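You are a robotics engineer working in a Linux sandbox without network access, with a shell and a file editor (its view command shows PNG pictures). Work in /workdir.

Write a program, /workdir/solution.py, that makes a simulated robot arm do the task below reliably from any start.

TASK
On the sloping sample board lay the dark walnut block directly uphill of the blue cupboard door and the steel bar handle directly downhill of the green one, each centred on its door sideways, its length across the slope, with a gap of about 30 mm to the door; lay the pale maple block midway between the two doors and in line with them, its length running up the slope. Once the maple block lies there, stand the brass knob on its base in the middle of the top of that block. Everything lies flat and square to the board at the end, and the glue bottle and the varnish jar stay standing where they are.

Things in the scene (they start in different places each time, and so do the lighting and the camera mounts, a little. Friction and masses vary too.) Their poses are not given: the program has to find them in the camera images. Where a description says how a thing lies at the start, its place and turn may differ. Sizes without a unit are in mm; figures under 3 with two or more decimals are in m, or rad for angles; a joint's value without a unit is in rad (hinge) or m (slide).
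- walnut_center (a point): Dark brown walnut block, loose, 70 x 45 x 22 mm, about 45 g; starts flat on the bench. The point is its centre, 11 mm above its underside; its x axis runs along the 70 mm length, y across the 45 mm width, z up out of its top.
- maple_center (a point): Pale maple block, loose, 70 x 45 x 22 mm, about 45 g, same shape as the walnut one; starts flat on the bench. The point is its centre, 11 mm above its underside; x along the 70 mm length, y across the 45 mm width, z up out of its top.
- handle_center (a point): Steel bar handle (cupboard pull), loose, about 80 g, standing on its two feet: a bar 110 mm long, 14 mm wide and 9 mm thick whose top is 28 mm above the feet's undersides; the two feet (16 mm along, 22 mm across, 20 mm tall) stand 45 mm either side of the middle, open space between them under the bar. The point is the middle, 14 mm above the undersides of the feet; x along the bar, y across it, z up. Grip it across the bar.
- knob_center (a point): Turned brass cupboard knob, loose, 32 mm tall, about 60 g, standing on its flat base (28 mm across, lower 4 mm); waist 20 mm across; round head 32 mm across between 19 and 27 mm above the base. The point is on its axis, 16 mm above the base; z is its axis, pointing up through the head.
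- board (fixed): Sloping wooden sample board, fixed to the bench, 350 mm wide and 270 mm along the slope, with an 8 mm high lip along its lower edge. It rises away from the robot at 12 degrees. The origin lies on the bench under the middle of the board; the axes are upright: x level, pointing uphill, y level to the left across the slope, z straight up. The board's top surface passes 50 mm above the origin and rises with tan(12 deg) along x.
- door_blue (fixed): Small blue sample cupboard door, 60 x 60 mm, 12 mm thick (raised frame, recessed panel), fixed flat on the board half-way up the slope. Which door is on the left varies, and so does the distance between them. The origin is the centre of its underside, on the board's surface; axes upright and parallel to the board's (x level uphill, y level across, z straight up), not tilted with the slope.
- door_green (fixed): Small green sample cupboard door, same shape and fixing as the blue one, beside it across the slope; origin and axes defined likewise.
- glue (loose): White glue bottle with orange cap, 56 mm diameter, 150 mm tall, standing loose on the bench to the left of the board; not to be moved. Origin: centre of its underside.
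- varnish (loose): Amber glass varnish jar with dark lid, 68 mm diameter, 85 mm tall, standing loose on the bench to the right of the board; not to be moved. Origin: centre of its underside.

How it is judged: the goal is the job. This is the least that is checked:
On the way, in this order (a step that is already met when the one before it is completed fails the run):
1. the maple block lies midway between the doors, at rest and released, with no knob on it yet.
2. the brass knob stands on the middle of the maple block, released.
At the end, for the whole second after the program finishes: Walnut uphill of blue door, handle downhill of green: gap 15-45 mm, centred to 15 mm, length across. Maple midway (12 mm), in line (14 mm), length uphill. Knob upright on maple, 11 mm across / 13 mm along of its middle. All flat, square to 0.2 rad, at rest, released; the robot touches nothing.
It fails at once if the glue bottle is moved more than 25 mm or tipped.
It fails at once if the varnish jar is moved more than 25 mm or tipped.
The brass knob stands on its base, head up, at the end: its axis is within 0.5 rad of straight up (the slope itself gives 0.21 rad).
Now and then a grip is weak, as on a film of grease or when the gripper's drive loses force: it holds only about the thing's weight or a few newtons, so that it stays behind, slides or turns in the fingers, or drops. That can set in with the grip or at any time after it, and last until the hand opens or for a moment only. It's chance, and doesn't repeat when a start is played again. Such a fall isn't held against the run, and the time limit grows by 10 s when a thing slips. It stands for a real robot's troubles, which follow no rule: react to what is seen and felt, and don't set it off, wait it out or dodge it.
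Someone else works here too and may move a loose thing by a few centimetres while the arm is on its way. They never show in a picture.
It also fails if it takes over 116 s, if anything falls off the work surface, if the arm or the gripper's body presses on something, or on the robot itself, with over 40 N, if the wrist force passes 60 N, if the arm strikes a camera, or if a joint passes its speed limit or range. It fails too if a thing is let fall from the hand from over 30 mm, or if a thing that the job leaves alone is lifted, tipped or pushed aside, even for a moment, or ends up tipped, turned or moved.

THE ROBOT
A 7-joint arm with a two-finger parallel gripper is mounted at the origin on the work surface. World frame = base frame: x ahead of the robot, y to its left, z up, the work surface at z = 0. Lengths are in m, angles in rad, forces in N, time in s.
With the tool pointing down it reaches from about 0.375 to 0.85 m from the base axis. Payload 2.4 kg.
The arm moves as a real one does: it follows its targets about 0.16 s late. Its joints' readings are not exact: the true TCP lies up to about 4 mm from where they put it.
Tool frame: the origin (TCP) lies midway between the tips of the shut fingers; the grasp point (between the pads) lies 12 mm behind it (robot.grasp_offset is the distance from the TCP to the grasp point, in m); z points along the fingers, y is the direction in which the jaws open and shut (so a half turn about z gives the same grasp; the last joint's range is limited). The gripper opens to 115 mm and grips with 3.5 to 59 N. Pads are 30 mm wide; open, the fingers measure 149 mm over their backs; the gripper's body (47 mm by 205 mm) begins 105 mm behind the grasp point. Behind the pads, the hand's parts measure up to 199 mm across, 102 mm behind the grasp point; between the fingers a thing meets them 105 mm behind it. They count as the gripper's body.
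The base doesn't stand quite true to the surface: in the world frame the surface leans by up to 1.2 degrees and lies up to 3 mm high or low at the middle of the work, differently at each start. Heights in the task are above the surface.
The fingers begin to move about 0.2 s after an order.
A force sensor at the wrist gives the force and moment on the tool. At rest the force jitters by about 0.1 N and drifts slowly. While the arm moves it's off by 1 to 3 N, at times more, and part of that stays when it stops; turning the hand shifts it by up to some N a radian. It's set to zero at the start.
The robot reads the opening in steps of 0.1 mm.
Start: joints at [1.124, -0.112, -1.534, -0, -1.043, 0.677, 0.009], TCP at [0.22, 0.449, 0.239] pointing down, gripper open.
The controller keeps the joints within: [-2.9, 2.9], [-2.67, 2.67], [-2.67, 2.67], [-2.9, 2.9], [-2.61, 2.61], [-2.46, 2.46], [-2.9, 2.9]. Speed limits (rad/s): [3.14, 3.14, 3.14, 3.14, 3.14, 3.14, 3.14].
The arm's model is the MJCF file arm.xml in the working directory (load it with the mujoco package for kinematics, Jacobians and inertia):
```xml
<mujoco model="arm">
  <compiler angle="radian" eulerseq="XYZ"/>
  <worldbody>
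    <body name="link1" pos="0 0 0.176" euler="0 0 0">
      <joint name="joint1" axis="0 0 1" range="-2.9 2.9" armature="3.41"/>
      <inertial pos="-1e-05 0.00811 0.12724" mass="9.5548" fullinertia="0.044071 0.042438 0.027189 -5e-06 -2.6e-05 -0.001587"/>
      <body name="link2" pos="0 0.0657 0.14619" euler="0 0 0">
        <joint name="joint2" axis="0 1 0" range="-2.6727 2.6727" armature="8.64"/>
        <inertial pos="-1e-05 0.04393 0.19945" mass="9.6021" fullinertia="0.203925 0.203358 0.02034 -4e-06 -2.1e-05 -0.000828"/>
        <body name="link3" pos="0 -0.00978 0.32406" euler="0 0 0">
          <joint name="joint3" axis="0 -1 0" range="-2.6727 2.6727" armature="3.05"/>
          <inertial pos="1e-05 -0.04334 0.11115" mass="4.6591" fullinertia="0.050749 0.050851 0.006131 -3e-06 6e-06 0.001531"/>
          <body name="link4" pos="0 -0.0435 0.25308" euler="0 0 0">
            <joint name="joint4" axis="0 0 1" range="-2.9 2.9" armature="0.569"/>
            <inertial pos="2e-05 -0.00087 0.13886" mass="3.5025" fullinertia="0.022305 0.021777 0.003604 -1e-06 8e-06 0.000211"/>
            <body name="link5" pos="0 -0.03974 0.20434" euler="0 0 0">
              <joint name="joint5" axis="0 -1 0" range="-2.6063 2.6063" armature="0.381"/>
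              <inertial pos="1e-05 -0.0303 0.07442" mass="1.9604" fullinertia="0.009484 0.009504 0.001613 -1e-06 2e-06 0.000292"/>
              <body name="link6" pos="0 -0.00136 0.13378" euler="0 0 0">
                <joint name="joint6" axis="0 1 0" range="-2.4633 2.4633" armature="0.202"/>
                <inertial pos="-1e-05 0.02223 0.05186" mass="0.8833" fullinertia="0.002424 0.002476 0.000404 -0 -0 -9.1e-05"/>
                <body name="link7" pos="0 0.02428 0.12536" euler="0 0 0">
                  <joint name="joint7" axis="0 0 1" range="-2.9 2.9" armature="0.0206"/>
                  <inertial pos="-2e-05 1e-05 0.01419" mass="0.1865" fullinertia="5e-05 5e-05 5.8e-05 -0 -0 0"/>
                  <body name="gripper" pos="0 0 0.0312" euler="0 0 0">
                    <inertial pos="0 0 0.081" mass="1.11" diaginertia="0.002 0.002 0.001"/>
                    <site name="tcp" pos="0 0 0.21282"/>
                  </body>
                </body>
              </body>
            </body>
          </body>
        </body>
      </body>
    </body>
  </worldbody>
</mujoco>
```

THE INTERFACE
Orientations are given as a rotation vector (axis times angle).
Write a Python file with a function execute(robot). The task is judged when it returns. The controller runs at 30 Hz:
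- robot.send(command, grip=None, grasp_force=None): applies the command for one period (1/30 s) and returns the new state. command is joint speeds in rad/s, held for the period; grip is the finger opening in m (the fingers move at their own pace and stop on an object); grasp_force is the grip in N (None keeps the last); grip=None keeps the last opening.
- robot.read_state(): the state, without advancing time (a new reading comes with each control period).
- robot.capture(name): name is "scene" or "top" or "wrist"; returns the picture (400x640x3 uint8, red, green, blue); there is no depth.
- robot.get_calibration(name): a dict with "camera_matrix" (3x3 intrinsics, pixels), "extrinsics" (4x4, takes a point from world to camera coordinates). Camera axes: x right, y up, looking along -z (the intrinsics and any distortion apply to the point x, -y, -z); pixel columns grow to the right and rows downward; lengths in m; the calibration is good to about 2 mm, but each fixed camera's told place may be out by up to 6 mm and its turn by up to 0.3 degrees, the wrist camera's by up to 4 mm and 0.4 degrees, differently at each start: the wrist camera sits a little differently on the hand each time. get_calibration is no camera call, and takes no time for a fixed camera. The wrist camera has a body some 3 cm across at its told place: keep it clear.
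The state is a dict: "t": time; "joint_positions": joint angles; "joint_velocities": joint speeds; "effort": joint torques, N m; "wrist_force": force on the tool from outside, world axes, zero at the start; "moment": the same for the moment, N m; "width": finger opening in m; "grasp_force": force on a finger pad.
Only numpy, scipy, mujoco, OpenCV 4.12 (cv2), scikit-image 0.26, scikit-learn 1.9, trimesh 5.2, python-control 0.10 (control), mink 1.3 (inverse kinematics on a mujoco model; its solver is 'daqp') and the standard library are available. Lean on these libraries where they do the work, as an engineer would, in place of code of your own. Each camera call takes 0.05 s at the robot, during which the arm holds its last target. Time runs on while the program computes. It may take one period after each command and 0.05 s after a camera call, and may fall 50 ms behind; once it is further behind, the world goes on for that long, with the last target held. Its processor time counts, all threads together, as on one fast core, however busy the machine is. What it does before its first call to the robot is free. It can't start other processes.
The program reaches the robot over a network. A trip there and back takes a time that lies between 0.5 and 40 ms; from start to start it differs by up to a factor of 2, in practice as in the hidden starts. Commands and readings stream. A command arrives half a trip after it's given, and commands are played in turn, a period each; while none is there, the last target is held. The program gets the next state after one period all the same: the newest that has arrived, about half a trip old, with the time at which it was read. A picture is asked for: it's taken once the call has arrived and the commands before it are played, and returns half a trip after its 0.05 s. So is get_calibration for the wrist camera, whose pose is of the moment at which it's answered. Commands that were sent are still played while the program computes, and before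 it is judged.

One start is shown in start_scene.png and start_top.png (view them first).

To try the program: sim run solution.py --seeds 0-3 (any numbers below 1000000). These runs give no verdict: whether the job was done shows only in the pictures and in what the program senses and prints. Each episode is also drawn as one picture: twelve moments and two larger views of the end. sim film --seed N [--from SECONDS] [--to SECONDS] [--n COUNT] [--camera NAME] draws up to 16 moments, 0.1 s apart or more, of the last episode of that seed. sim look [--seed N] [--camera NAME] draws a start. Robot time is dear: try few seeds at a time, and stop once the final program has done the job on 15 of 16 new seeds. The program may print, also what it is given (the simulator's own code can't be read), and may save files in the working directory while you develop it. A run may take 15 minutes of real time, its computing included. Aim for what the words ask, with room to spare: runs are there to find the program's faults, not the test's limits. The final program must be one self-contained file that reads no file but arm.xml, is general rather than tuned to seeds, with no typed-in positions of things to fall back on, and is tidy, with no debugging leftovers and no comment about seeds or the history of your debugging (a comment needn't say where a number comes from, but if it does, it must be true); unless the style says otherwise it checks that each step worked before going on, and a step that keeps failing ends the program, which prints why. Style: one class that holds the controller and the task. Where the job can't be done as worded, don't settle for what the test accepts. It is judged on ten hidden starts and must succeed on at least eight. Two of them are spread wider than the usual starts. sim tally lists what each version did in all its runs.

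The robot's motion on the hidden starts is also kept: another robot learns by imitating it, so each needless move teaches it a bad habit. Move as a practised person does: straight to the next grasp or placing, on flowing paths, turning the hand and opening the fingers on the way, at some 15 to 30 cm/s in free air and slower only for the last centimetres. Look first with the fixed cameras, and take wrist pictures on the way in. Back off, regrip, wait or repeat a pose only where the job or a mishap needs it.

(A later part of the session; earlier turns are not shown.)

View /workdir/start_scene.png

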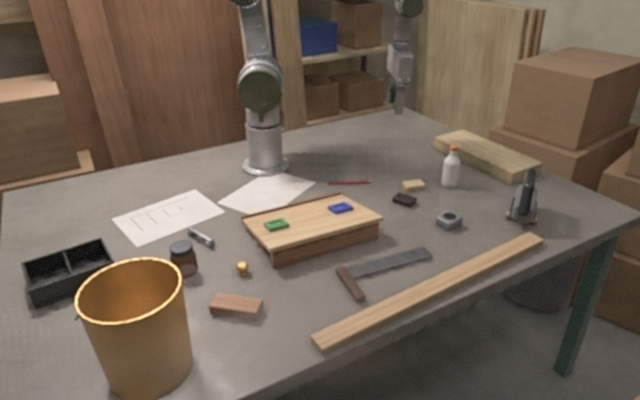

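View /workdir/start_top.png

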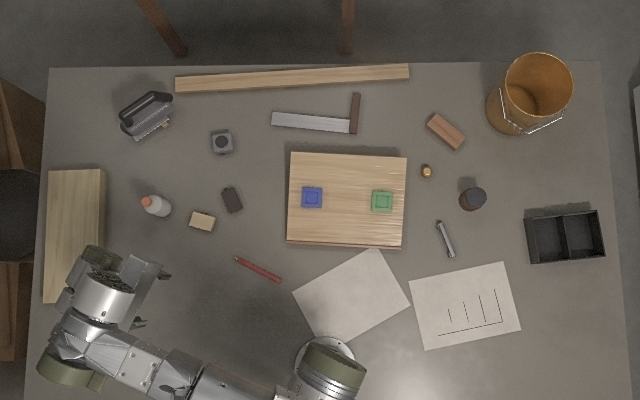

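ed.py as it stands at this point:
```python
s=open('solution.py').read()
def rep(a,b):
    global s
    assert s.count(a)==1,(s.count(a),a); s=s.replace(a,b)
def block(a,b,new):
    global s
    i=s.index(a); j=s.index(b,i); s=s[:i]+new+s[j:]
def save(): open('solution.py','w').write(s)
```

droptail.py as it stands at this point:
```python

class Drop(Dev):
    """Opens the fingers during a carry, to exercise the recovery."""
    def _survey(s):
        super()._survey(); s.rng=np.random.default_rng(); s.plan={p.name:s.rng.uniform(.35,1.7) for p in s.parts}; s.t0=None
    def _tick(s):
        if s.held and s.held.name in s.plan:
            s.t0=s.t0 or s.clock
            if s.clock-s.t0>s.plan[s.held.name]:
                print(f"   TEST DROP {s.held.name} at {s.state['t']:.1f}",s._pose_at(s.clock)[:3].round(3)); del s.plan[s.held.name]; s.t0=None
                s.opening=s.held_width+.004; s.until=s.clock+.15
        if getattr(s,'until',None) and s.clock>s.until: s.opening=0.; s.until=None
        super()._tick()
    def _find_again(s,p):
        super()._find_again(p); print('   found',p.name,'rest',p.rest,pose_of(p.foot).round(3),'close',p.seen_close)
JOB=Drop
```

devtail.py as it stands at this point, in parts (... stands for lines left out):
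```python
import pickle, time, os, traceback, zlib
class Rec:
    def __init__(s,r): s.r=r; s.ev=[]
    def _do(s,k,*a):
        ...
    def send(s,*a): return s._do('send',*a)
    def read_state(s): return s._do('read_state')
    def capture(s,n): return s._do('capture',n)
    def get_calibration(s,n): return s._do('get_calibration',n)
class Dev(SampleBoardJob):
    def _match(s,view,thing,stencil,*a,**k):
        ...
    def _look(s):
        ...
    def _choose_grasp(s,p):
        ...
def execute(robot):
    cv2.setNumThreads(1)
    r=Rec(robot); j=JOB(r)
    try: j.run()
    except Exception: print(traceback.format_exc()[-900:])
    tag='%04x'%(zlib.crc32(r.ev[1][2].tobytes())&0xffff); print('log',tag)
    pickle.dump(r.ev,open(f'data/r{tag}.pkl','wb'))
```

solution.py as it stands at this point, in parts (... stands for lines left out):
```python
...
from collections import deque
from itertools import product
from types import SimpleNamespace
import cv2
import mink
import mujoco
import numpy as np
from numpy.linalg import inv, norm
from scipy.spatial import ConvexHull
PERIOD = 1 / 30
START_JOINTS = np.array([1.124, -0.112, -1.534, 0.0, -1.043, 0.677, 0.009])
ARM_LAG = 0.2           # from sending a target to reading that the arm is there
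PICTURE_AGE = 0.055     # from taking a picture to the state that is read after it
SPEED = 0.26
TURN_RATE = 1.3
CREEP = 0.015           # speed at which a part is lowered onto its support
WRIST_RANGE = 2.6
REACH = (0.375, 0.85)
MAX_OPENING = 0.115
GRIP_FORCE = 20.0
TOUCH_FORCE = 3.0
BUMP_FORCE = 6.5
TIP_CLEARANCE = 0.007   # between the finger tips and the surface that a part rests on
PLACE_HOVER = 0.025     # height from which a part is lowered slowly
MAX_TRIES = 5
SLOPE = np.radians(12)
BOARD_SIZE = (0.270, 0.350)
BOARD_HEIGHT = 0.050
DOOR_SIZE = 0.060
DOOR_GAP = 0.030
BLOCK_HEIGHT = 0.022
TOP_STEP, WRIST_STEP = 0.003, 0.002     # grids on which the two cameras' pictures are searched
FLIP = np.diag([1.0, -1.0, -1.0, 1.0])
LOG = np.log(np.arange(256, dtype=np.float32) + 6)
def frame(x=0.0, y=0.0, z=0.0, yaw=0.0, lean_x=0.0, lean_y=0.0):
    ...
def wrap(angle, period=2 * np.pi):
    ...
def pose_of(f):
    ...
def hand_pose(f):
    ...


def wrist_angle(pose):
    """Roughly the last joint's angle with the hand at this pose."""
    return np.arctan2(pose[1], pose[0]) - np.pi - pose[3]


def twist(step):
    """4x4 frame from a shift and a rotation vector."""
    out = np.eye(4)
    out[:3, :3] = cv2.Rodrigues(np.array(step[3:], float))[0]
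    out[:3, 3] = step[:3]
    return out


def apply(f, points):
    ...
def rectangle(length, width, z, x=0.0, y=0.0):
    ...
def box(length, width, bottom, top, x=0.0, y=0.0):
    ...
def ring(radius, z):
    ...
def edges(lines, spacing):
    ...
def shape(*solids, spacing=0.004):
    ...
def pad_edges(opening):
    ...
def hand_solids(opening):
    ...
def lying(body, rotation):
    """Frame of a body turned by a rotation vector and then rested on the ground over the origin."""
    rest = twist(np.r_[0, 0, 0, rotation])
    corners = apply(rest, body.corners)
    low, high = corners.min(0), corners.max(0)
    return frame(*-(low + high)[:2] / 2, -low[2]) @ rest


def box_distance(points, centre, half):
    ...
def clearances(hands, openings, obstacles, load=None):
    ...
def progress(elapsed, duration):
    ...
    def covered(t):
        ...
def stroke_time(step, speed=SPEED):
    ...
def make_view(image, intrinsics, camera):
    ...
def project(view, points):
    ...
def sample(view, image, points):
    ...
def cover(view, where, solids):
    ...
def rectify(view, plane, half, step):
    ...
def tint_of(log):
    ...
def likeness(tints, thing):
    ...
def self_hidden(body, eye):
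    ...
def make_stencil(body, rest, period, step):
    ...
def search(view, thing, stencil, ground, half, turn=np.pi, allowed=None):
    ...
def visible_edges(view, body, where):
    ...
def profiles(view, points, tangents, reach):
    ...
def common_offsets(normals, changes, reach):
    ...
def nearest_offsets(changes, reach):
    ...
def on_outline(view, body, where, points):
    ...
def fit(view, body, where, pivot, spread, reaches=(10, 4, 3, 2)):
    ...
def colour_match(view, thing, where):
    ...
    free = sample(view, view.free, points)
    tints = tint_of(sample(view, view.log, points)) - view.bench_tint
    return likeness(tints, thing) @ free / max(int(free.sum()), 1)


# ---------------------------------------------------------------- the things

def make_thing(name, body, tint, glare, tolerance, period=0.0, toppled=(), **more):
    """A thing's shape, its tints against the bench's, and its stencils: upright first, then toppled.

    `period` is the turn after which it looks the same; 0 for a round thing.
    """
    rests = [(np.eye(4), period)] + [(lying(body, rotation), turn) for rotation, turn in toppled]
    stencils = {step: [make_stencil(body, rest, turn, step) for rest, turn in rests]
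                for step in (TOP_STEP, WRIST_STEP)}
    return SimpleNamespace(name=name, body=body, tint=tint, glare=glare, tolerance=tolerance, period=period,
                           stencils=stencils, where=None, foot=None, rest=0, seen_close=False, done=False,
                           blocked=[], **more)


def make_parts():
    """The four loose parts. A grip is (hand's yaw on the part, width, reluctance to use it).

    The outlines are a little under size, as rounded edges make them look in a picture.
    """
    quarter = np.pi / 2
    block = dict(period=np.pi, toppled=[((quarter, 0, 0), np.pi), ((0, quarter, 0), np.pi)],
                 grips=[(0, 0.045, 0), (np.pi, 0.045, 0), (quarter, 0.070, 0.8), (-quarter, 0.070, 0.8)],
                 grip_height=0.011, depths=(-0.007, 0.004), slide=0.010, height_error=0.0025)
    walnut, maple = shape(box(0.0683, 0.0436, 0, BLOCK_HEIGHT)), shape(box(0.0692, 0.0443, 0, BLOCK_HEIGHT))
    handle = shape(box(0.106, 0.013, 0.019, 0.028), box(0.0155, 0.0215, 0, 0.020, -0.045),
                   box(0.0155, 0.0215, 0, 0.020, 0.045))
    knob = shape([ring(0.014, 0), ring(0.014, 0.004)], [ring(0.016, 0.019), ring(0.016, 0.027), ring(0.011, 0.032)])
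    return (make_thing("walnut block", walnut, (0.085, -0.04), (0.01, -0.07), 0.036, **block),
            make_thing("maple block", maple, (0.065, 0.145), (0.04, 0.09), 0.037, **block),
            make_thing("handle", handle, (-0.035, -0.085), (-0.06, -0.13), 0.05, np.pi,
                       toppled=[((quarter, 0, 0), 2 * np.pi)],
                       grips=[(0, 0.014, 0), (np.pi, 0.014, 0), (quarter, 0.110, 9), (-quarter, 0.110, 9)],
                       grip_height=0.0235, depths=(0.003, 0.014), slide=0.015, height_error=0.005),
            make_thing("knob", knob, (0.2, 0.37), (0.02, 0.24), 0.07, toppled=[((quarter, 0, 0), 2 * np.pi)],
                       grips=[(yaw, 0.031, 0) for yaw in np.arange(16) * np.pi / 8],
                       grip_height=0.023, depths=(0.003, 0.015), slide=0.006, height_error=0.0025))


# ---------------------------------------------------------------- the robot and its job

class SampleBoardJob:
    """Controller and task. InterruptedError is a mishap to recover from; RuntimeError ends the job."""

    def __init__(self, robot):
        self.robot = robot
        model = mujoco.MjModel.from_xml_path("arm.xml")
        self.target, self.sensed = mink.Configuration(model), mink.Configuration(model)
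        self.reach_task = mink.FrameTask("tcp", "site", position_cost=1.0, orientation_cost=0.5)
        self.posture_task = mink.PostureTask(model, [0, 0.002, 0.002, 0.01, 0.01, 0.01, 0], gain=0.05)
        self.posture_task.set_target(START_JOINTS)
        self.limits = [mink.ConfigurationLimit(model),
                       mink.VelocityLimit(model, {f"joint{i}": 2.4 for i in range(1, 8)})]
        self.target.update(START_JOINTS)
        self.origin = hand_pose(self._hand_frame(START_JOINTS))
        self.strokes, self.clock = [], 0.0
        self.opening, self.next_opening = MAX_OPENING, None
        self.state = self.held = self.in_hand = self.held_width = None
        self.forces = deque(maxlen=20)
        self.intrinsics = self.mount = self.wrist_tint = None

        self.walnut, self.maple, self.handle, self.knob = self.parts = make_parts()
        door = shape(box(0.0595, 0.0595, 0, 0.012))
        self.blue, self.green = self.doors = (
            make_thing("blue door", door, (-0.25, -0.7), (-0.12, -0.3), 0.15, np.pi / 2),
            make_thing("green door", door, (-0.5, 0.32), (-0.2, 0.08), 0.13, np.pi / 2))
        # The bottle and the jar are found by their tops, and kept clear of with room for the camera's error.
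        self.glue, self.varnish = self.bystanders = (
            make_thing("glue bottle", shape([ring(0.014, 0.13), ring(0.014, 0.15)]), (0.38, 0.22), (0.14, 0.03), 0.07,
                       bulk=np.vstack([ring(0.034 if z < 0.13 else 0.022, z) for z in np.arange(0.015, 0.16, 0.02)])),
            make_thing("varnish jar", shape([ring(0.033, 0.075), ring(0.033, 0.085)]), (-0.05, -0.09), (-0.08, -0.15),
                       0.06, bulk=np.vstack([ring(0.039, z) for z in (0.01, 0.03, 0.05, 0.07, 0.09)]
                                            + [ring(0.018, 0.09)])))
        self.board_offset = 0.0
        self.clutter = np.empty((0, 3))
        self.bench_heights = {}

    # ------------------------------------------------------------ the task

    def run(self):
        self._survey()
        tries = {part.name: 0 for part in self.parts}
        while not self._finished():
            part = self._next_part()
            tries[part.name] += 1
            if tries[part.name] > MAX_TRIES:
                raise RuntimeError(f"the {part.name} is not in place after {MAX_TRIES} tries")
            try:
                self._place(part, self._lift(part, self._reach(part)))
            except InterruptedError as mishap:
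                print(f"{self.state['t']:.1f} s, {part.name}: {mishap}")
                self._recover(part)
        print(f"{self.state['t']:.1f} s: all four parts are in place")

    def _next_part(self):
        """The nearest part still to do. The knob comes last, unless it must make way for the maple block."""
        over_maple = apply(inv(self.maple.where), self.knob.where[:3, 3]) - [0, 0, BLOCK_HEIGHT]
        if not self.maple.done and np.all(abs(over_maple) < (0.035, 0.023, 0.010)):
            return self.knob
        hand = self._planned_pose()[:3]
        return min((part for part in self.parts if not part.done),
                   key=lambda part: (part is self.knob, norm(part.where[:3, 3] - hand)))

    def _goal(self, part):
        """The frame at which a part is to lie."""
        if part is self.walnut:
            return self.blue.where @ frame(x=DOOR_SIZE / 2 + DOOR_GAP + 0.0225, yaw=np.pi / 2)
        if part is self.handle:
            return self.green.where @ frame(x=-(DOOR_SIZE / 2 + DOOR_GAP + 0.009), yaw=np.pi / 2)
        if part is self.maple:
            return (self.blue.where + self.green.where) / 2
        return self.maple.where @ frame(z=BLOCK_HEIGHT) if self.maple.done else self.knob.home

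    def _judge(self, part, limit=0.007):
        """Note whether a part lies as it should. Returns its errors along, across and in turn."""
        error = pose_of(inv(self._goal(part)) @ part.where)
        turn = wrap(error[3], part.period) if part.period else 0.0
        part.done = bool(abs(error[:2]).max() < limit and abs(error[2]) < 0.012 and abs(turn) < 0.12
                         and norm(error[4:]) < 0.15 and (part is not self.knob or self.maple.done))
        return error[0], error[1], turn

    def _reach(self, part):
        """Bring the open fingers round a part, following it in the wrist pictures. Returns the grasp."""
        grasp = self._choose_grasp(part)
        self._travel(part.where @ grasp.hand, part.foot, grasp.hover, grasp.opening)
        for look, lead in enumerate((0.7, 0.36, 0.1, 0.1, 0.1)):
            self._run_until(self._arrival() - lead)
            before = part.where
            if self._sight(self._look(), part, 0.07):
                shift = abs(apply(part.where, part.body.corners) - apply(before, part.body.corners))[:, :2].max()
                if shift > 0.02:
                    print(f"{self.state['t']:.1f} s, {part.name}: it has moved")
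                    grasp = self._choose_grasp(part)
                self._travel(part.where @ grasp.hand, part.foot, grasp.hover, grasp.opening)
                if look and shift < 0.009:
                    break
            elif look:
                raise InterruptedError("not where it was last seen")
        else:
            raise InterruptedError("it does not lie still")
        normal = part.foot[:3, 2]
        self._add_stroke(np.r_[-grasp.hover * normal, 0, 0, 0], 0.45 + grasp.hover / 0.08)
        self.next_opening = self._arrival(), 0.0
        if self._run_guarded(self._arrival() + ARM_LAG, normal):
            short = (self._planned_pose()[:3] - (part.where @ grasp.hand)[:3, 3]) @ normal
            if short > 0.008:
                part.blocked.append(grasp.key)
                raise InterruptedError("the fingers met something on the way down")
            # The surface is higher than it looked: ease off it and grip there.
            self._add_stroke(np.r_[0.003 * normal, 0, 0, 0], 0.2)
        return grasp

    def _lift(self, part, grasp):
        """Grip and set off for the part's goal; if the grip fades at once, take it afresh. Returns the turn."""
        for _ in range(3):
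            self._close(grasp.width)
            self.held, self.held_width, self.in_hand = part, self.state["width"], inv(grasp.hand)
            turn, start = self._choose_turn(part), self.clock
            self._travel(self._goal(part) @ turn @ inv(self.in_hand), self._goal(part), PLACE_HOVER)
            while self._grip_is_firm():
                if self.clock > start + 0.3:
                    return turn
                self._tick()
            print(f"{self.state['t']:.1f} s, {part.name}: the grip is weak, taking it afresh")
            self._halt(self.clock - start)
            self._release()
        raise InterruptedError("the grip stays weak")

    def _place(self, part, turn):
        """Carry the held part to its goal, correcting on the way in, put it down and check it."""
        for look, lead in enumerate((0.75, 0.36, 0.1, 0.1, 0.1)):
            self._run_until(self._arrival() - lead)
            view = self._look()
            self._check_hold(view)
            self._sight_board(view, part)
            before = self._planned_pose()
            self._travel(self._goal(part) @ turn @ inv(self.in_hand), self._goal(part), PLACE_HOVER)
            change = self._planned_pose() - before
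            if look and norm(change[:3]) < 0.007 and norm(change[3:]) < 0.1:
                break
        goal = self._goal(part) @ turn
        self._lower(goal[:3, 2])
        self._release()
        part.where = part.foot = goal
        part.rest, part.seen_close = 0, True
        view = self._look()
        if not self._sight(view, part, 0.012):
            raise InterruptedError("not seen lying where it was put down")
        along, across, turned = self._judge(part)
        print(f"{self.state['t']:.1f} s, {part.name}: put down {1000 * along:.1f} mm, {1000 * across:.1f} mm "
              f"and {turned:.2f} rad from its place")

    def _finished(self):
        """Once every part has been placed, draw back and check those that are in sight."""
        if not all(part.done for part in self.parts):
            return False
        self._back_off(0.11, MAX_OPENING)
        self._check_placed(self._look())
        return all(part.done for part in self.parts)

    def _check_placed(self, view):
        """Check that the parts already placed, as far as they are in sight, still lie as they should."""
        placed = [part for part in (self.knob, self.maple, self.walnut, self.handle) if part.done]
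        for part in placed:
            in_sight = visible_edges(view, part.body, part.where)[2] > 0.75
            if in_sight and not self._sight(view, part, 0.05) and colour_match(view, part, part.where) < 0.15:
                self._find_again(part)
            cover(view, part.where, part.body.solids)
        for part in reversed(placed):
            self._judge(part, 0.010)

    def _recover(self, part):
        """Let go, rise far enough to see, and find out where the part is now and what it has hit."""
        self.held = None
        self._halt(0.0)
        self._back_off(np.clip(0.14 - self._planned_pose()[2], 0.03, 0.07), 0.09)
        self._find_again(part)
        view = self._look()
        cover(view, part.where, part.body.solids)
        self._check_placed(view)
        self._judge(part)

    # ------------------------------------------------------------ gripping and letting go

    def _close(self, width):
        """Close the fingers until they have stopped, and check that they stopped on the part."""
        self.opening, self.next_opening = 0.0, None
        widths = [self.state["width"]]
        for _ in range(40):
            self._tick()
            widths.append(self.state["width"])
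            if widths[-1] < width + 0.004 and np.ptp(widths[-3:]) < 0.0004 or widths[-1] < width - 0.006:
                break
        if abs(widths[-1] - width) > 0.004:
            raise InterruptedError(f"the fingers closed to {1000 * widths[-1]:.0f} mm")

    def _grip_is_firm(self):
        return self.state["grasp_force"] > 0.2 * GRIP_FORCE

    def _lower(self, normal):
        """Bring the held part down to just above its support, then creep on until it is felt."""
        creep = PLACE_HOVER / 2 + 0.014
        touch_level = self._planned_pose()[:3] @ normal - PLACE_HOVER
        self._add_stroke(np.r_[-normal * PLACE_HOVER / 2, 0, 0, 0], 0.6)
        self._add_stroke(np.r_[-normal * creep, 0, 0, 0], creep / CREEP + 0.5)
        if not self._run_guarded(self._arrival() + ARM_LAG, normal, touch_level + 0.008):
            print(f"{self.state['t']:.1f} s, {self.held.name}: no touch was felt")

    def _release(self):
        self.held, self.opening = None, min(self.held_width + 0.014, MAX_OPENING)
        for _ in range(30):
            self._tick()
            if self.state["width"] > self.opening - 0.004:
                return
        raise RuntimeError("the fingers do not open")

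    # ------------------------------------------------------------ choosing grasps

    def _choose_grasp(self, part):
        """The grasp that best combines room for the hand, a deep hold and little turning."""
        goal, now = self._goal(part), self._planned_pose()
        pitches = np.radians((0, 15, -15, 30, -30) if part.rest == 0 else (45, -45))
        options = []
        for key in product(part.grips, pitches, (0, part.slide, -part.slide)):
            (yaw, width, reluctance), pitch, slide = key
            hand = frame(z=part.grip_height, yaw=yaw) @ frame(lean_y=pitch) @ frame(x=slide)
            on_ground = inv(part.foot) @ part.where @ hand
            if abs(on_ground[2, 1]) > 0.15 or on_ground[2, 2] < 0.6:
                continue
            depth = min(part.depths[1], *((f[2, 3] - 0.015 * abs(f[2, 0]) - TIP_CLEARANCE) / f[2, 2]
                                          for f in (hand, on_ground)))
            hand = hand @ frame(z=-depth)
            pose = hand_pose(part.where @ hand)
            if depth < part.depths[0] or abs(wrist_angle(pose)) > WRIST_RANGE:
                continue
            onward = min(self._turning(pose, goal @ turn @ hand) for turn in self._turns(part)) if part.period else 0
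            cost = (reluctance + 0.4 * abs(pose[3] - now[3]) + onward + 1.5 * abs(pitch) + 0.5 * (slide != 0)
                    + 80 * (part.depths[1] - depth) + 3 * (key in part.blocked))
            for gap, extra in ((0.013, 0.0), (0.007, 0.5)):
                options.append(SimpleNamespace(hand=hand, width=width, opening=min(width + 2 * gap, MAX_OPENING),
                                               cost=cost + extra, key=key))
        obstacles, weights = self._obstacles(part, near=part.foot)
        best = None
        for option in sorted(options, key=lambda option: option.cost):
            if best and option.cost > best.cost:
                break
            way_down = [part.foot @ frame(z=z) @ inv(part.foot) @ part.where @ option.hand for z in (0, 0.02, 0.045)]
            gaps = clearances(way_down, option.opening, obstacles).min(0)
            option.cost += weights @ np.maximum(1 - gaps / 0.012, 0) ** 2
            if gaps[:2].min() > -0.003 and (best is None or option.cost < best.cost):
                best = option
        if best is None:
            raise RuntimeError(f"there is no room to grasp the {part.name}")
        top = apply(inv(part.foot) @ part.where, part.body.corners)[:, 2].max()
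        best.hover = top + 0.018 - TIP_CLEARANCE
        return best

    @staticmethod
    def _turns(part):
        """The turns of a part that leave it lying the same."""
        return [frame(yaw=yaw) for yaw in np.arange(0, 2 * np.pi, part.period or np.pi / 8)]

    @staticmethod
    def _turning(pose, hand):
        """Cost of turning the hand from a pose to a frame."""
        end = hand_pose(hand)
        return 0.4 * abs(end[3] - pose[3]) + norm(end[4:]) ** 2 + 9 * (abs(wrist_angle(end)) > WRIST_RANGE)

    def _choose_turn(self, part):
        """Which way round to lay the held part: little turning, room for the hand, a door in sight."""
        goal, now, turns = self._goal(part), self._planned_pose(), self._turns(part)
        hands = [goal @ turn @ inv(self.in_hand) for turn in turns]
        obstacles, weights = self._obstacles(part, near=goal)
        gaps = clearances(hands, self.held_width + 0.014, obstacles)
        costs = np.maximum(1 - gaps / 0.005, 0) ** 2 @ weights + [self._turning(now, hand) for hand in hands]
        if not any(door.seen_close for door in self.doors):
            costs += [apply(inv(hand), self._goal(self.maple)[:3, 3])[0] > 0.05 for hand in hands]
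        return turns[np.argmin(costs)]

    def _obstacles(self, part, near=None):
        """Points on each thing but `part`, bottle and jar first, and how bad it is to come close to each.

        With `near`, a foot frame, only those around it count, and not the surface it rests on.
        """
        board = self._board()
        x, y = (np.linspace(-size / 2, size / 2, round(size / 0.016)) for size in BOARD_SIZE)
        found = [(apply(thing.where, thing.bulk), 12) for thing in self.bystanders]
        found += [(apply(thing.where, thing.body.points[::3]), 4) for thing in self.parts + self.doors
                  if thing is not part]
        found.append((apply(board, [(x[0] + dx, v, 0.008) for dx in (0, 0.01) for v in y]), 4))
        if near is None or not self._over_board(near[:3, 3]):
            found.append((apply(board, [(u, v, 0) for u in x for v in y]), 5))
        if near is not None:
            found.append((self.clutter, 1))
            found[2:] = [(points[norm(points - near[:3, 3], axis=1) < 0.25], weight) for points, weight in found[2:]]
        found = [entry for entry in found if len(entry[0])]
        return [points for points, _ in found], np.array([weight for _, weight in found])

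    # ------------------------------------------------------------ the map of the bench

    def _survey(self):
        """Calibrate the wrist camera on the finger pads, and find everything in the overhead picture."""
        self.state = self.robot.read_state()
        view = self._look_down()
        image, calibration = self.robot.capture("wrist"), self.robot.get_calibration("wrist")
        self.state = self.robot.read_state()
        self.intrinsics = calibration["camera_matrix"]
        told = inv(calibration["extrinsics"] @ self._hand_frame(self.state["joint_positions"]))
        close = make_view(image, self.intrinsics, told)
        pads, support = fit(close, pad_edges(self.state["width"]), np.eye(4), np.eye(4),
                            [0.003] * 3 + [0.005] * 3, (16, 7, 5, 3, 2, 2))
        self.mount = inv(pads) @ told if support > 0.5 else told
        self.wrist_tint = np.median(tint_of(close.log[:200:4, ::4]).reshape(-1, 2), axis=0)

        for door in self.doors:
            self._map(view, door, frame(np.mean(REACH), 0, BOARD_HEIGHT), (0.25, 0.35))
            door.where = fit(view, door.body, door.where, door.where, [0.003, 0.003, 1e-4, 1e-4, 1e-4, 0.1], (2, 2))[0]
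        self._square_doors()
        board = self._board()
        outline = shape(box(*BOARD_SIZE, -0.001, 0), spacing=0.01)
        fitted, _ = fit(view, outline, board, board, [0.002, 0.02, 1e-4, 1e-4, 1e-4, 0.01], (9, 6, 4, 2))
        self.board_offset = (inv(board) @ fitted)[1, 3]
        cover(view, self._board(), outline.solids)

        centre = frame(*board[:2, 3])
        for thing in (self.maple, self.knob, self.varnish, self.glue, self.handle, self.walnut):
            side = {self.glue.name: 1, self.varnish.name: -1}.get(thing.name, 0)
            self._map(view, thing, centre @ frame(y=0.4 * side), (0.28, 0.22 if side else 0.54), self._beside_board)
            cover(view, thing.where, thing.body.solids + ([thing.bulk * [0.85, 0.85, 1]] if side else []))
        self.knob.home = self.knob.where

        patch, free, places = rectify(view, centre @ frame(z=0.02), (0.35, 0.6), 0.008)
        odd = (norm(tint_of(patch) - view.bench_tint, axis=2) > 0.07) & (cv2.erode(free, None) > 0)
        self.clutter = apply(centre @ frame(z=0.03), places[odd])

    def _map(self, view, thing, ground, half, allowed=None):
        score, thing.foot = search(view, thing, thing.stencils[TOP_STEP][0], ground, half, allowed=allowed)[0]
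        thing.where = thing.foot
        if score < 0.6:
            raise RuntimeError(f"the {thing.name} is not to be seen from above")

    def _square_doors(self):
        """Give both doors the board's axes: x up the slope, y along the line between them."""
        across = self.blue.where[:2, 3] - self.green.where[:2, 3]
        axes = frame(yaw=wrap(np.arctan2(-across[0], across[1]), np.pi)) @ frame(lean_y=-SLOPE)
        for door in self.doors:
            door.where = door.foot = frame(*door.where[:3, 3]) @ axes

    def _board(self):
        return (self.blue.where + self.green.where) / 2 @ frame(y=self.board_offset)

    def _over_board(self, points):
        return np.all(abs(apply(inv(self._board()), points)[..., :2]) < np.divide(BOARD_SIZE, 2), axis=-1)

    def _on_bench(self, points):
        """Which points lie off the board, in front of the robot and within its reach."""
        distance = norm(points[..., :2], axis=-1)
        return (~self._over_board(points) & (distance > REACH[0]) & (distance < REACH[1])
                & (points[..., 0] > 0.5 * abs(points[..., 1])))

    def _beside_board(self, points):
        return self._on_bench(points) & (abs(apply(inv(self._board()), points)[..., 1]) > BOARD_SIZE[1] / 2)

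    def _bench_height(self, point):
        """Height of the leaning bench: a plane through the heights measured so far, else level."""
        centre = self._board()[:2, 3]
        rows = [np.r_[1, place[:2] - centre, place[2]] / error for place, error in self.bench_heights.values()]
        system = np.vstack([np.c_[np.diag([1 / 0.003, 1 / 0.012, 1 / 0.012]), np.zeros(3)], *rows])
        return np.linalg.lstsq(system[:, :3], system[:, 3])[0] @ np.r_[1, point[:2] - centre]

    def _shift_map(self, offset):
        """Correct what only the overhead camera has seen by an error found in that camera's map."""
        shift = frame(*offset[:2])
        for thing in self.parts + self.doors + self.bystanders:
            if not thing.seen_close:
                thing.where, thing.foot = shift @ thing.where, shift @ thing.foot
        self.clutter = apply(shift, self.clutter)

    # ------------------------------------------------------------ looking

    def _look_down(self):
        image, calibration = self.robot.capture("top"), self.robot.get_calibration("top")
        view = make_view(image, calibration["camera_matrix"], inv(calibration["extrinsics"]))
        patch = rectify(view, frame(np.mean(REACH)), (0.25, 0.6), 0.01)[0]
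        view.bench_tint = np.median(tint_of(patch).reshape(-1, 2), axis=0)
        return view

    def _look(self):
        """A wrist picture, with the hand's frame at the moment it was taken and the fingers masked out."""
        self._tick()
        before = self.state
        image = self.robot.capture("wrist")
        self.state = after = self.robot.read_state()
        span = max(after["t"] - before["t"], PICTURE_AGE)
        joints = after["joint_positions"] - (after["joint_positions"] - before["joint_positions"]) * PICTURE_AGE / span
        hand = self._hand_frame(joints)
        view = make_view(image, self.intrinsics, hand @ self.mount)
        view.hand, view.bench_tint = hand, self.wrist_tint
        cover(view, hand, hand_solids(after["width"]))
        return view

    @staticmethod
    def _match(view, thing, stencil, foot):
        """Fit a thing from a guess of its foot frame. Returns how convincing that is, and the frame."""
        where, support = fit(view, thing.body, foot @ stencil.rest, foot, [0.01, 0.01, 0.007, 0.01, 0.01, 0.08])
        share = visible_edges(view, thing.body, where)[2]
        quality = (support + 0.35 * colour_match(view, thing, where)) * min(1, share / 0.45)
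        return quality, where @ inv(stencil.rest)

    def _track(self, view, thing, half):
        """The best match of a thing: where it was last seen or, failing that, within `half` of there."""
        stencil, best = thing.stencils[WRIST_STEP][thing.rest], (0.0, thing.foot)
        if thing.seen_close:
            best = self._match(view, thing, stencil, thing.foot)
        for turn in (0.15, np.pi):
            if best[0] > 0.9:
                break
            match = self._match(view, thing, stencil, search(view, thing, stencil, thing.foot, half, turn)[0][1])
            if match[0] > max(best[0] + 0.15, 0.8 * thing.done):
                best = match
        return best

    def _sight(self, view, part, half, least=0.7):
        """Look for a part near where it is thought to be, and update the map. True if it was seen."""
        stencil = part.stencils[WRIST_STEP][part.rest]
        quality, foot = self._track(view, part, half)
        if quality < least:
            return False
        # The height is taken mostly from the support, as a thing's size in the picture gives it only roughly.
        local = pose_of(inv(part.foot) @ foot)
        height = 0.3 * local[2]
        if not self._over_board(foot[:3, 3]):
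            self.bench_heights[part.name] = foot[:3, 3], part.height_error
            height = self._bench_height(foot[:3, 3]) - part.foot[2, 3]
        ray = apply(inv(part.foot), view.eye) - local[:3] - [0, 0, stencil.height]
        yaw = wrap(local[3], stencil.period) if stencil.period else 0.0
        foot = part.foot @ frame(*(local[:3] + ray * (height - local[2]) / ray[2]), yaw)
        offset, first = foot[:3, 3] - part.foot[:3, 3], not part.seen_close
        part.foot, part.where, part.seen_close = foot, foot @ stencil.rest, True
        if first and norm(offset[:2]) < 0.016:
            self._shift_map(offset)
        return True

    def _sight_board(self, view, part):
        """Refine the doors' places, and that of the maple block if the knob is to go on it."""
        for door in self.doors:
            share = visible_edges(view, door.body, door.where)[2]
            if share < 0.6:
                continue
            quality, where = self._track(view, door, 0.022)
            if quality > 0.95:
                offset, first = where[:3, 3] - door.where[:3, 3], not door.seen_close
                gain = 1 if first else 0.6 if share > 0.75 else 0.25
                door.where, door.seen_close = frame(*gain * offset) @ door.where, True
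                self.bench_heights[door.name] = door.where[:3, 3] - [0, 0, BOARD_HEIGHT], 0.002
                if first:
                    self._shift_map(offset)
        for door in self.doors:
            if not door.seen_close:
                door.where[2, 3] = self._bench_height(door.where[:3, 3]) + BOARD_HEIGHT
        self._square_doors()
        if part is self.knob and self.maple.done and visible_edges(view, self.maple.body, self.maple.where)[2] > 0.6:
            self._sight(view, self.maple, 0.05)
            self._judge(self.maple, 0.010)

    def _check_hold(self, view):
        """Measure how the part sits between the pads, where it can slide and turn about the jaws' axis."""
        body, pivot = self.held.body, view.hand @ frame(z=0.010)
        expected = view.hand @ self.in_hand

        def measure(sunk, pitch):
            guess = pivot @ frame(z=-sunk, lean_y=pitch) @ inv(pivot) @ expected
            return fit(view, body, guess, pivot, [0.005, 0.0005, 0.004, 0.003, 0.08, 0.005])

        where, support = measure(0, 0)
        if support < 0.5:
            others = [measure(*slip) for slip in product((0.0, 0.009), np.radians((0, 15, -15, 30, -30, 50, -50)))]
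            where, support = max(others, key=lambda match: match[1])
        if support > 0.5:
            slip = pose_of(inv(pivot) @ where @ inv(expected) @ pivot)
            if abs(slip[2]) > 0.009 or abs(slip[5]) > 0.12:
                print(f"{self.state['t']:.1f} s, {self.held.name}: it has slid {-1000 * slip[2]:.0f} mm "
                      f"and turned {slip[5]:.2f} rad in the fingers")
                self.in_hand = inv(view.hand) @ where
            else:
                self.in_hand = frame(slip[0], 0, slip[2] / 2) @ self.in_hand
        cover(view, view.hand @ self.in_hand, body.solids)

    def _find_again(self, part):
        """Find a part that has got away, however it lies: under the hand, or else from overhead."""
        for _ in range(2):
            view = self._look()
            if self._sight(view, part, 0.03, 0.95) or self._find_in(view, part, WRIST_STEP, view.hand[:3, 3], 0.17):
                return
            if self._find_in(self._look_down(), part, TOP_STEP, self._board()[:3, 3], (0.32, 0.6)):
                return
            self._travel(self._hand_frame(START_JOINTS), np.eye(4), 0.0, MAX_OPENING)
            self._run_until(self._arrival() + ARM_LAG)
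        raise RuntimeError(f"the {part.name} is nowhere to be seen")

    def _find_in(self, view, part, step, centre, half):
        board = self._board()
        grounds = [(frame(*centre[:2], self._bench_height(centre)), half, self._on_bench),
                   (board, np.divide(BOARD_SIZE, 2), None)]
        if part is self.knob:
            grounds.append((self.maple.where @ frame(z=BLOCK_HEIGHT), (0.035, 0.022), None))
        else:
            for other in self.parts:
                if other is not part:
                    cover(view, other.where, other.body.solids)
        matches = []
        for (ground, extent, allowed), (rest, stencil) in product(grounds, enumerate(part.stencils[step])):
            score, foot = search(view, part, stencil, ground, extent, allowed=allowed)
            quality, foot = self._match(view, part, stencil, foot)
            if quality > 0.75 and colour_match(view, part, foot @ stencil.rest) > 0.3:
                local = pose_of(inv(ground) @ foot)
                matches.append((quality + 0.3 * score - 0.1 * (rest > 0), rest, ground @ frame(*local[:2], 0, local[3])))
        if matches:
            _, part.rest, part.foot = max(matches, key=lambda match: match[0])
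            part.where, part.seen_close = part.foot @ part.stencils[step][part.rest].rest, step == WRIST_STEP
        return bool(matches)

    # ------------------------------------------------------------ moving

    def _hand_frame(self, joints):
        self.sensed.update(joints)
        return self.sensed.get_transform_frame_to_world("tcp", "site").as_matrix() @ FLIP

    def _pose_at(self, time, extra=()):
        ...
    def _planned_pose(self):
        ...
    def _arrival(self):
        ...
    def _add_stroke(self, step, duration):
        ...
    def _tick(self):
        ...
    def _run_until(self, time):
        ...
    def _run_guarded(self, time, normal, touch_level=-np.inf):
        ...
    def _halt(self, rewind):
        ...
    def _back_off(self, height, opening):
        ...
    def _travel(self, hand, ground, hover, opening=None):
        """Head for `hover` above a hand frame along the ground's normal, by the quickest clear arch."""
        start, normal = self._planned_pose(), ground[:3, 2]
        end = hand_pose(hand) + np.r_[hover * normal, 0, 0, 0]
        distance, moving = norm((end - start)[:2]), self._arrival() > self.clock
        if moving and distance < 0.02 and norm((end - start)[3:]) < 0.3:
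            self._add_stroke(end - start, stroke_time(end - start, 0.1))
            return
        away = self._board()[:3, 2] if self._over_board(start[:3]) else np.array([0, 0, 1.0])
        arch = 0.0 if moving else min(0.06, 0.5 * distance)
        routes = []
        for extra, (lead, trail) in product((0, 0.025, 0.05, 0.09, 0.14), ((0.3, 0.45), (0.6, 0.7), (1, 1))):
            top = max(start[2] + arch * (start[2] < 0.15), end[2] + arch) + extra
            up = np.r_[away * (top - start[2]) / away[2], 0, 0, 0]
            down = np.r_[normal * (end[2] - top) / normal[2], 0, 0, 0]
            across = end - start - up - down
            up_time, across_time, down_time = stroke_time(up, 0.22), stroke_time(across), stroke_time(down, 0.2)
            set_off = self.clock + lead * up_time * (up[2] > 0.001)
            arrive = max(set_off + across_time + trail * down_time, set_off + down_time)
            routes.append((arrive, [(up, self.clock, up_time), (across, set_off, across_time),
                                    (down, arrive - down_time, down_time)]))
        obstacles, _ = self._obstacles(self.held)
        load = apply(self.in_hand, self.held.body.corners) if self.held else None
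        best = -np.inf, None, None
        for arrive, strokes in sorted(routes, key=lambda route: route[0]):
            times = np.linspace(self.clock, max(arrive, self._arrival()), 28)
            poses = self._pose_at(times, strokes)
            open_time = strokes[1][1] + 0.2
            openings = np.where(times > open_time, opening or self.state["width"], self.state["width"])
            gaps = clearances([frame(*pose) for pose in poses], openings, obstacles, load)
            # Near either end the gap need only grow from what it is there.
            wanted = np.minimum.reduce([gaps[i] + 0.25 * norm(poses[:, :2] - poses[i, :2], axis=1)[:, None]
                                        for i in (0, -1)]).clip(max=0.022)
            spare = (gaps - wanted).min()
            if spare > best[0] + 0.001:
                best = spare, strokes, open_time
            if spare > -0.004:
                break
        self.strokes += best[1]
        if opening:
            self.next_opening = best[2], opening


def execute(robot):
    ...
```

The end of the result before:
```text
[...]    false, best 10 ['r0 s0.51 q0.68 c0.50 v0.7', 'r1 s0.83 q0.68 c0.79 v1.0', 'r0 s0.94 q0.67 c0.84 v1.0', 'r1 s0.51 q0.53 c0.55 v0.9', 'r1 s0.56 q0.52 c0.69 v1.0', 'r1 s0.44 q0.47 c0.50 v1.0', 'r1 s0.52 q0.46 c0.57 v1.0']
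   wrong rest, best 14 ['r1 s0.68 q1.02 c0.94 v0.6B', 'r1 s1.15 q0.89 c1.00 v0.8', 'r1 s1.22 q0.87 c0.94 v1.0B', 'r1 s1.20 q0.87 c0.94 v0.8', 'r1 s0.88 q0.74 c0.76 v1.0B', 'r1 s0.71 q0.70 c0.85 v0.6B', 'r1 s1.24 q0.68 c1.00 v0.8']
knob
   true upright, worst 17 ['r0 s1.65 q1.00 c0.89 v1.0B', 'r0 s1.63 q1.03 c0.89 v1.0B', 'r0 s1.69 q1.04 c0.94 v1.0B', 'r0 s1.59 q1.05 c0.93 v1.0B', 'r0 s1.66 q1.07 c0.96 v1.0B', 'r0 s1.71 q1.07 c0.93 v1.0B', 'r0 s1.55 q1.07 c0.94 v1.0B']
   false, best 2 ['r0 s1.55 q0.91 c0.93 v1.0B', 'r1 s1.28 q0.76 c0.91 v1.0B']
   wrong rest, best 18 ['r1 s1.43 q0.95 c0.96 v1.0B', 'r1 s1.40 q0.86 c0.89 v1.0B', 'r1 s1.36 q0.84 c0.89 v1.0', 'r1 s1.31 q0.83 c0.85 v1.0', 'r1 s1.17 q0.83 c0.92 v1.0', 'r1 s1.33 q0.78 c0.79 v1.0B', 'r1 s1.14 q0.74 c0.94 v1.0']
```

```bash
cd /workdir; python - <<'E'
from ed import *
rep("toppled=[((quarter, 0, 0), np.pi), ((0, quarter, 0), np.pi)],\n","")
rep("block = dict(period=np.pi,                  grips=","block = dict(grips=")
rep("0.036, **block)","0.036, np.pi, np.pi, **block)")
rep("0.037, **block)","0.037, np.pi, np.pi, **block)")
rep("0.05, np.pi,\n                       toppled=[((quarter, 0, 0), 2 * np.pi)],","0.05, np.pi, 2 * np.pi,")
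rep("0.07, toppled=[((quarter, 0, 0), 2 * np.pi)],","0.07, 0.0, 2 * np.pi,")
block("def make_thing","    stencils = {",'''def make_thing(name, body, tint, glare, tolerance, period=0.0, side_period=None, **more):
    """A thing's shape, its tints against the bench's, and its stencils: upright, then on its side.

    A period is the turn after which it looks the same; 0 for a round thing.
    """
    rests = [(np.eye(4), period)] + ([(on_its_side(body), side_period)] if side_period else [])
''')
block("def lying","    corners = apply(rest",'''def on_its_side(body):
    """Frame of a body that has toppled about its x axis and rests on the ground over the origin."""
    rest = frame(lean_x=np.pi / 2)
''')
rep("blocked=[], **more)","troubled=False, blocked=[], **more)")
# grasp options
rep('''        pitches = np.radians((0, 15, -15, 30, -30) if part.rest == 0 else (45, -45))
''','''        # A toppled part is taken with the hand leaning one way, and put down with it leaning the other.
        pitches = np.radians((45, -45) if part.rest else (0, 15, -15, 30, -30))
        slides = (0, 0.006, -0.006, 0.009, -0.009) if part.rest else (0, part.slide, -part.slide)
        clearance = 0.004 if part.rest else TIP_CLEARANCE
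''')
rep("pitches, (0, part.slide, -part.slide)):","pitches, slides):")
rep("abs(f[2, 0]) - TIP_CLEARANCE)","abs(f[2, 0]) - clearance)")
rep("or abs(wrist_angle(pose)) > WRIST_RANGE:\n                continue","or not within_range(part.where @ hand):\n                continue")
rep("top + 0.018 - TIP_CLEARANCE","top + 0.018 - clearance")
rep("9 * (abs(wrist_angle(end)) > WRIST_RANGE)","20 * (not within_range(hand))")
rep('''def twist(step):''','''def within_range(hand):
    """Whether the last joint can turn to a hand frame, with the wrist well away from the base."""
    return abs(wrist_angle(hand_pose(hand))) < WRIST_RANGE and 0.26 < norm(apply(hand, [0, 0, 0.37])[:2]) < REACH[1]


def twist(step):''')
rep("REACH = (0.375, 0.85)","REACH = (0.28, 0.85)")
rep('''frame(np.mean(REACH), 0, BOARD_HEIGHT), (0.25, 0.35))''','''frame(np.mean(REACH), 0, BOARD_HEIGHT), (0.25, 0.35))''')
rep("0.45 + grasp.hover / 0.08)","0.5 + grasp.hover / (0.03 if part.troubled else 0.07))")
rep("self.opening - 0.004:","self.opening - 0.003:")
rep("arch = 0.0 if moving else min(0.06, 0.5 * distance)","arch = 0.0 if moving else min(0.03 if self.held else 0.06, 0.5 * distance)")
block("    def _recover","    # ------------------------------------------------------------ gripping",'''    def _recover(self, part):
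        """Let go, and find out where the part is now and what it may have hit."""
        self.held, part.troubled = None, True
        self._halt(0.0)
        lost_at = self._hand_frame(self.state["joint_positions"])[:3, 3]
        if norm((lost_at - part.where[:3, 3])[:2]) < 0.05:
            self._back_off(np.clip(part.where[2, 3] + 0.09 - self._planned_pose()[2], 0.01, 0.08), 0.09)
            found = self._sight(self._look(), part, 0.04, 0.9)
        else:
            found = False
        if not found:
            self._find_again(part, lost_at)
        view = self._look()
        cover(view, part.where, part.body.solids)
        self._check_placed(view)
        self._judge(part)

''')
rep("                self._find_again(part)\n","                self._find_again(part, part.where[:3, 3])\n")
block("    def _find_again","    # ------------------------------------------------------------ moving",'''    def _find_again(self, part, near):
        """Find a part that has got away: from above the point `near`, or else with the arm drawn aside."""
        lookout = frame(*near[:2], 0.21, self._planned_pose()[3])
        for hand in (lookout, self._hand_frame(START_JOINTS)):
            self._travel(hand, np.eye(4), 0.0, MAX_OPENING)
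            self._run_until(max(self._arrival() + ARM_LAG, self.clock + 1.2))
            if hand is lookout and self._find_in(self._look(), part, WRIST_STEP, near, 0.2):
                return
            if self._find_in(self._look_down(), part, TOP_STEP, self._board()[:3, 3], (0.32, 0.55)):
                return
        raise RuntimeError(f"the {part.name} is nowhere to be seen")

    def _find_in(self, view, part, step, centre, half):
        """Search a picture for a part, upright or toppled, on each surface that it can have landed on."""
        grounds = [(frame(*centre[:2], self._bench_height(centre)), half, self._on_bench),
                   (self._board(), np.divide(BOARD_SIZE, 2), None)]
        if part is self.knob:
            grounds.append((self.maple.where @ frame(z=BLOCK_HEIGHT), (0.035, 0.022), None))
        for other in self.parts + self.doors:
            if other is not part and part is not self.knob:
                cover(view, other.where, other.body.solids)
        best = 1.25
        for (ground, extent, allowed), (rest, stencil) in product(grounds, enumerate(part.stencils[step])):
            for score, foot in search(view, part, stencil, ground, extent, allowed=allowed)[:3]:
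                quality, foot = self._match(view, part, stencil, foot)
                merit = quality + 0.5 * score - 0.05 * rest
                if merit > best and quality > 0.75 and colour_match(view, part, foot @ stencil.rest) > 0.3:
                    local = pose_of(inv(ground) @ foot)
                    best, part.rest, part.foot = merit, rest, ground @ frame(*local[:2], 0, local[3])
                    part.where, part.seen_close = part.foot @ stencil.rest, step == WRIST_STEP
        return best > 1.25

''')
# neighbours and doors on the way in
rep('''            before = part.where
            if self._sight(self._look(), part, 0.07):
''','''            before, view = part.where, self._look()
            crowded = look == 0 and self._neighbour_moved(view, part)
            if self._sight(view, part, 0.07):
''')
rep('''                if shift > 0.02:
                    print(f"{self.state['t']:.1f} s, {part.name}: it has moved")
''','''                if shift > 0.02 or crowded:
''')
rep('''    def _sight_board(self''','''    def _neighbour_moved(self, view, part):
        """Look at the parts lying close to one that is to be grasped. True if one is not where it was."""
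        for other in self.parts:
            place = other.where[:3, 3]
            if (other is not part and norm(place - part.where[:3, 3]) < 0.13
                    and visible_edges(view, other.body, other.where)[2] > 0.8
                    and self._sight(view, other, 0.05, 0.95) and norm(other.where[:3, 3] - place) > 0.015):
                return True
        return False

    def _sight_board(self''')
save()
E
python - <<'E'
s=open('/workdir/devtail.py').read()
s=s.replace("""    except Exception: print(traceback.format_exc()[-900:])
    tag=""","""    except RuntimeError as e: print('STOPPED',e)
    except Exception: print(traceback.format_exc()[-600:])
    finally: dump(r)
def dump(r):
    tag=""")
open('/workdir/devtail.py','w').write(s)
s=open('/workdir/droptail.py').read()
s=s.replace("def _find_again(s,p):","def _find_again(s,p,n):").replace("_find_again(p);","_find_again(p,n);").replace("uniform(.35,1.7)","uniform(.3,1.5)")
open('/workdir/droptail.py','w').write(s)
E
cat > t15.py <<'E'
# kinematic dry run of toppled grasps with an ideal arm
from solution import *
import pickle
np.set_printoptions(precision=2,suppress=True,linewidth=200)
p=pickle.load(open('data/p3.pkl','rb')); rng=np.random.default_rng(1)
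class Fake:
    def read_state(s): return p['state2']
    def capture(s,n): return p[n]
    def get_calibration(s,n): return p[n+'_cal']
    def send(s,v,g,f):
        s.q.append(j.target.q.copy()); s.v.append(abs(v).max()); s.e.append(norm(j._hand_frame(j.target.q)[:3,3]-j._pose_at(j.clock)[:3])); return dict(p['state2'],joint_positions=j.target.q.copy(),width=.1)
r=Fake(); j=SampleBoardJob(r); j._survey(); o=j.origin.copy(); j.maple.done=True; keep={t.name:t.where for t in j.parts}
for part in(j.handle,j.knob,j.walnut):
  for k in range(12):
    for t in j.parts: t.where=keep[t.name]
    j.maple.where=j._goal(j.maple)
    j.origin=o.copy(); j.strokes=[]; j.target.update(START_JOINTS); j.held=None; r.q=[];r.v=[];r.e=[]
    foot=j._board()@frame(rng.uniform(-.11,-.05),rng.uniform(-.1,.1),0,rng.uniform(0,6.3)) if k%2 else frame(rng.uniform(.33,.6),rng.choice([-.27,.27]),0,rng.uniform(0,6.3))
    part.rest=1; part.foot=foot; part.where=foot@part.stencils[TOP_STEP][1].rest
    j._travel(frame(*foot[:2,3],.21,-np.pi),np.eye(4),0); j._run_until(j._arrival())
    try: g=j._choose_grasp(part)
    except RuntimeError as e: print(part.name,foot[:3,3],'top faces',part.where[:2,2],e); continue
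    j._travel(part.where@g.hand,foot,g.hover,g.opening); j._run_until(j._arrival()); j.held=part; j.held_width=g.width; j.in_hand=inv(g.hand); j.state['width']=g.width; 
    turn=j._choose_turn(part); H=j._goal(part)@turn@g.hand; j.held_width=0; j._travel(H,j._goal(part),.025); j._run_until(j._arrival())
    q=np.array(r.q); print(part.name,foot[:3,3],f'cost {g.cost:.1f} v {max(r.v):.1f} err {max(r.e)*1e3:.0f} lean {norm(pose_of(H)[4:]):.2f}',q.min(0),q.max(0))
E
OMP_NUM_THREADS=1 python t15.py
```

```text
handle [0.47 0.27 0.  ] cost 14.1 v 1.5 err 0 lean 0.58 [ 0.07 -0.13 -1.53 -0.   -1.19  0.65 -2.4 ] [ 1.12  0.73 -1.04  0.55 -1.01  0.89  0.53]
handle [ 0.5  -0.03  0.04] cost 14.2 v 1.6 err 0 lean 0.58 [-0.05 -0.36 -1.68 -0.54 -1.2   0.65 -0.07] [ 1.12  0.66 -1.04  0.09 -1.02  0.89  2.6 ]
handle [0.55 0.27 0.  ] top faces [0.53 0.85] there is no room to grasp the handle
handle [ 0.48 -0.09  0.03] top faces [-0.98 -0.06] there is no room to grasp the handle
handle [0.48 0.27 0.  ] cost 16.7 v 2.0 err 1 lean 0.58 [ 0.17 -0.91 -2.67 -0.78 -1.17  0.06  0.01] [ 1.12  0.67 -1.04  0.09 -0.56  0.86  1.17]
handle [ 0.46 -0.    0.03] cost 21.6 v 1.5 err 0 lean 0.58 [-0.36 -0.4  -1.71 -0.   -1.2   0.65 -2.83] [ 1.12  0.66 -1.04  0.34 -1.02  0.89  0.16]
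handle [ 0.44 -0.27  0.  ] cost 32.7 v 2.4 err 42 lean 0.99 [-0.54 -1.26 -2.67 -1.27 -1.73 -0.83 -0.55] [ 1.18  1.06 -0.54  0.19 -0.79  1.1   2.06]
handle [0.46 0.05 0.03] cost 32.7 v 2.4 err 30 lean 0.99 [ 0.13 -1.17 -2.67 -1.57 -2.01 -1.13 -0.03] [ 1.21  0.55 -1.18  0.   -0.77  0.89  2.54]
handle [ 0.46 -0.27  0.  ] cost 14.1 v 1.8 err 0 lean 0.58 [-1.01 -0.57 -1.83 -0.   -1.17  0.64 -2.37] [ 1.12  0.66 -1.04  0.57 -1.01  0.86  0.15]
handle [0.49 0.01 0.04] cost 32.6 v 2.4 err 30 lean 0.99 [ 0.04 -1.19 -2.67 -1.53 -1.97 -1.08 -0.09] [ 1.21  0.62 -1.09  0.   -0.76  0.91  2.48]
handle [0.37 0.27 0.  ] cost 14.6 v 2.0 err 0 lean 0.58 [-0.2  -0.69 -2.46 -0.   -1.17  0.44 -1.9 ] [ 1.12  0.66 -1.04  0.83 -0.84  0.86  0.64]
handle [ 0.48 -0.07  0.03] top faces [-0.71  0.69] there is no room to grasp the handle
knob [ 0.54 -0.27  0.  ] cost 9.1 v 1.8 err 0 lean 0.60 [-0.99 -0.47 -1.76 -0.22 -1.2   0.63 -2.15] [ 1.12  0.76 -0.85  0.69 -1.    0.91  0.01]
knob [0.45 0.01 0.03] cost 6.8 v 1.8 err 1 lean 0.81 [-0.63 -0.41 -1.87 -0.57 -1.11  0.53 -2.41] [ 1.12  0.27 -1.49  0.71 -0.93  0.75  0.06]
knob [0.35 0.27 0.  ] cost 5.4 v 2.2 err 1 lean 0.60 [-0.16 -0.35 -2.04 -0.67 -1.21  0.55  0.01] [ 1.41  0.78 -0.82  0.21 -0.95  0.93  2.26]
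knob [0.49 0.02 0.04] cost 8.4 v 2.2 err 1 lean 0.98 [-0.79 -1.02 -2.67 -0.02 -1.22  0.05 -1.74] [ 1.12  0.62 -1.04  1.07 -0.71  0.92  0.06]
knob [0.56 0.27 0.  ] cost 4.6 v 1.9 err 1 lean 0.81 [-0.63 -0.11 -1.77 -0.59 -1.16  0.49  0.01] [ 1.12  0.94 -0.77  0.71 -0.88  0.9   2.31]
knob [ 0.49 -0.06  0.04] cost 2.6 v 2.4 err 1 lean 0.60 [-1.17 -1.1  -2.67 -0.22 -1.21  0.35 -1.97] [ 1.12  0.77 -0.85  1.02 -0.85  0.91  0.02]
knob [0.51 0.27 0.  ] cost 2.5 v 1.9 err 1 lean 0.60 [ 0.19 -0.73 -2.59 -0.75 -1.19  0.11 -0.26] [ 1.12  0.76 -0.86  0.   -0.46  0.92  1.07]
knob [0.45 0.07 0.03] cost 2.5 v 2.4 err 4 lean 0.98 [-0.08 -1.05 -2.67 -1.2  -1.26 -0.34  0.01] [ 1.12  0.46 -1.28  0.23 -0.69  0.87  1.93]
knob [ 0.35 -0.27  0.  ] cost 2.7 v 2.1 err 1 lean 0.60 [-1.38 -0.75 -1.98 -0.22 -1.2   0.56 -2.25] [ 1.12  0.76 -0.85  0.66 -0.95  0.91  0.02]
knob [0.5  0.   0.04] cost 5.2 v 2.2 err 1 lean 0.98 [-0.79 -1.02 -2.67 -0.09 -1.22  0.05 -1.74] [ 1.12  0.62 -1.05  1.07 -0.71  0.92  0.04]
knob [0.33 0.27 0.  ] cost 4.9 v 2.1 err 1 lean 0.60 [-0.16 -0.4  -2.08 -0.66 -1.21  0.55  0.01] [ 1.45  0.78 -0.82  0.21 -0.95  0.93  2.27]
knob [0.49 0.07 0.04] cost 2.5 v 2.4 err 2 lean 0.98 [-0.79 -1.03 -2.67 -0.05 -1.22  0.05 -1.74] [ 1.12  0.61 -1.06  1.07 -0.71  0.92  0.16]
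walnut block [0.39 0.27 0.  ] top faces [-0.94 -0.35] there is no room to grasp the walnut block
walnut block [ 0.5  -0.06  0.04] cost 4.4 v 2.1 err 0 lean 0.58 [-0.12 -0.39 -1.88 -0.7  -1.25  0.6  -0.19] [ 1.12  1.26 -0.01  0.   -0.99  1.26  2.43]
walnut block [0.57 0.27 0.  ] top faces [0.46 0.89] there is no room to grasp the walnut block
walnut block [ 0.48 -0.09  0.03] top faces [-0.88  0.43] there is no room to grasp the walnut block
walnut block [0.58 0.27 0.  ] cost 5.1 v 2.2 err 1 lean 0.58 [-0.11 -0.39 -2.26 -0.11 -1.24  0.17 -1.37] [ 1.12  1.27 -0.01  0.87 -0.6   1.25  0.44]
walnut block [ 0.49 -0.05  0.04] top faces [-0.97 -0.15] there is no room to grasp the walnut block
walnut block [0.39 0.27 0.  ] top faces [-0.87 -0.5 ] there is no room to grasp the walnut block
walnut block [0.45 0.07 0.03] cost 4.8 v 2.3 err 1 lean 0.99 [-0.53 -0.69 -2.59 -0.   -1.19  0.09 -1.5 ] [ 1.12  0.38 -1.35  1.21 -0.4   0.86  0.36]
walnut block [0.43 0.27 0.  ] cost 8.5 v 2.4 err 1 lean 0.58 [-0.11 -0.4  -2.23 -0.82 -1.21  0.44 -0.19] [ 1.29  1.28 -0.02  0.   -0.85  1.25  1.96]
walnut block [ 0.46 -0.02  0.03] cost 6.2 v 2.0 err 0 lean 0.58 [-0.78 -0.42 -1.83 -0.11 -1.25  0.65 -2.54] [ 1.12  1.27 -0.01  0.64 -1.03  1.25  0.05]
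walnut block [ 0.4  -0.27  0.  ] cost 4.5 v 2.4 err 1 lean 0.99 [-0.58 -0.7  -2.58 -0.65 -1.15  0.1  -1.48] [ 1.12  0.25 -1.49  1.21 -0.28  0.77  0.02]
walnut block [0.45 0.03 0.03] cost 5.7 v 2.4 err 4 lean 0.99 [-0.47 -0.82 -2.67 -0.39 -1.18  0.11 -1.44] [ 1.12  0.37 -1.42  1.19  0.04  0.84  0.08]
```

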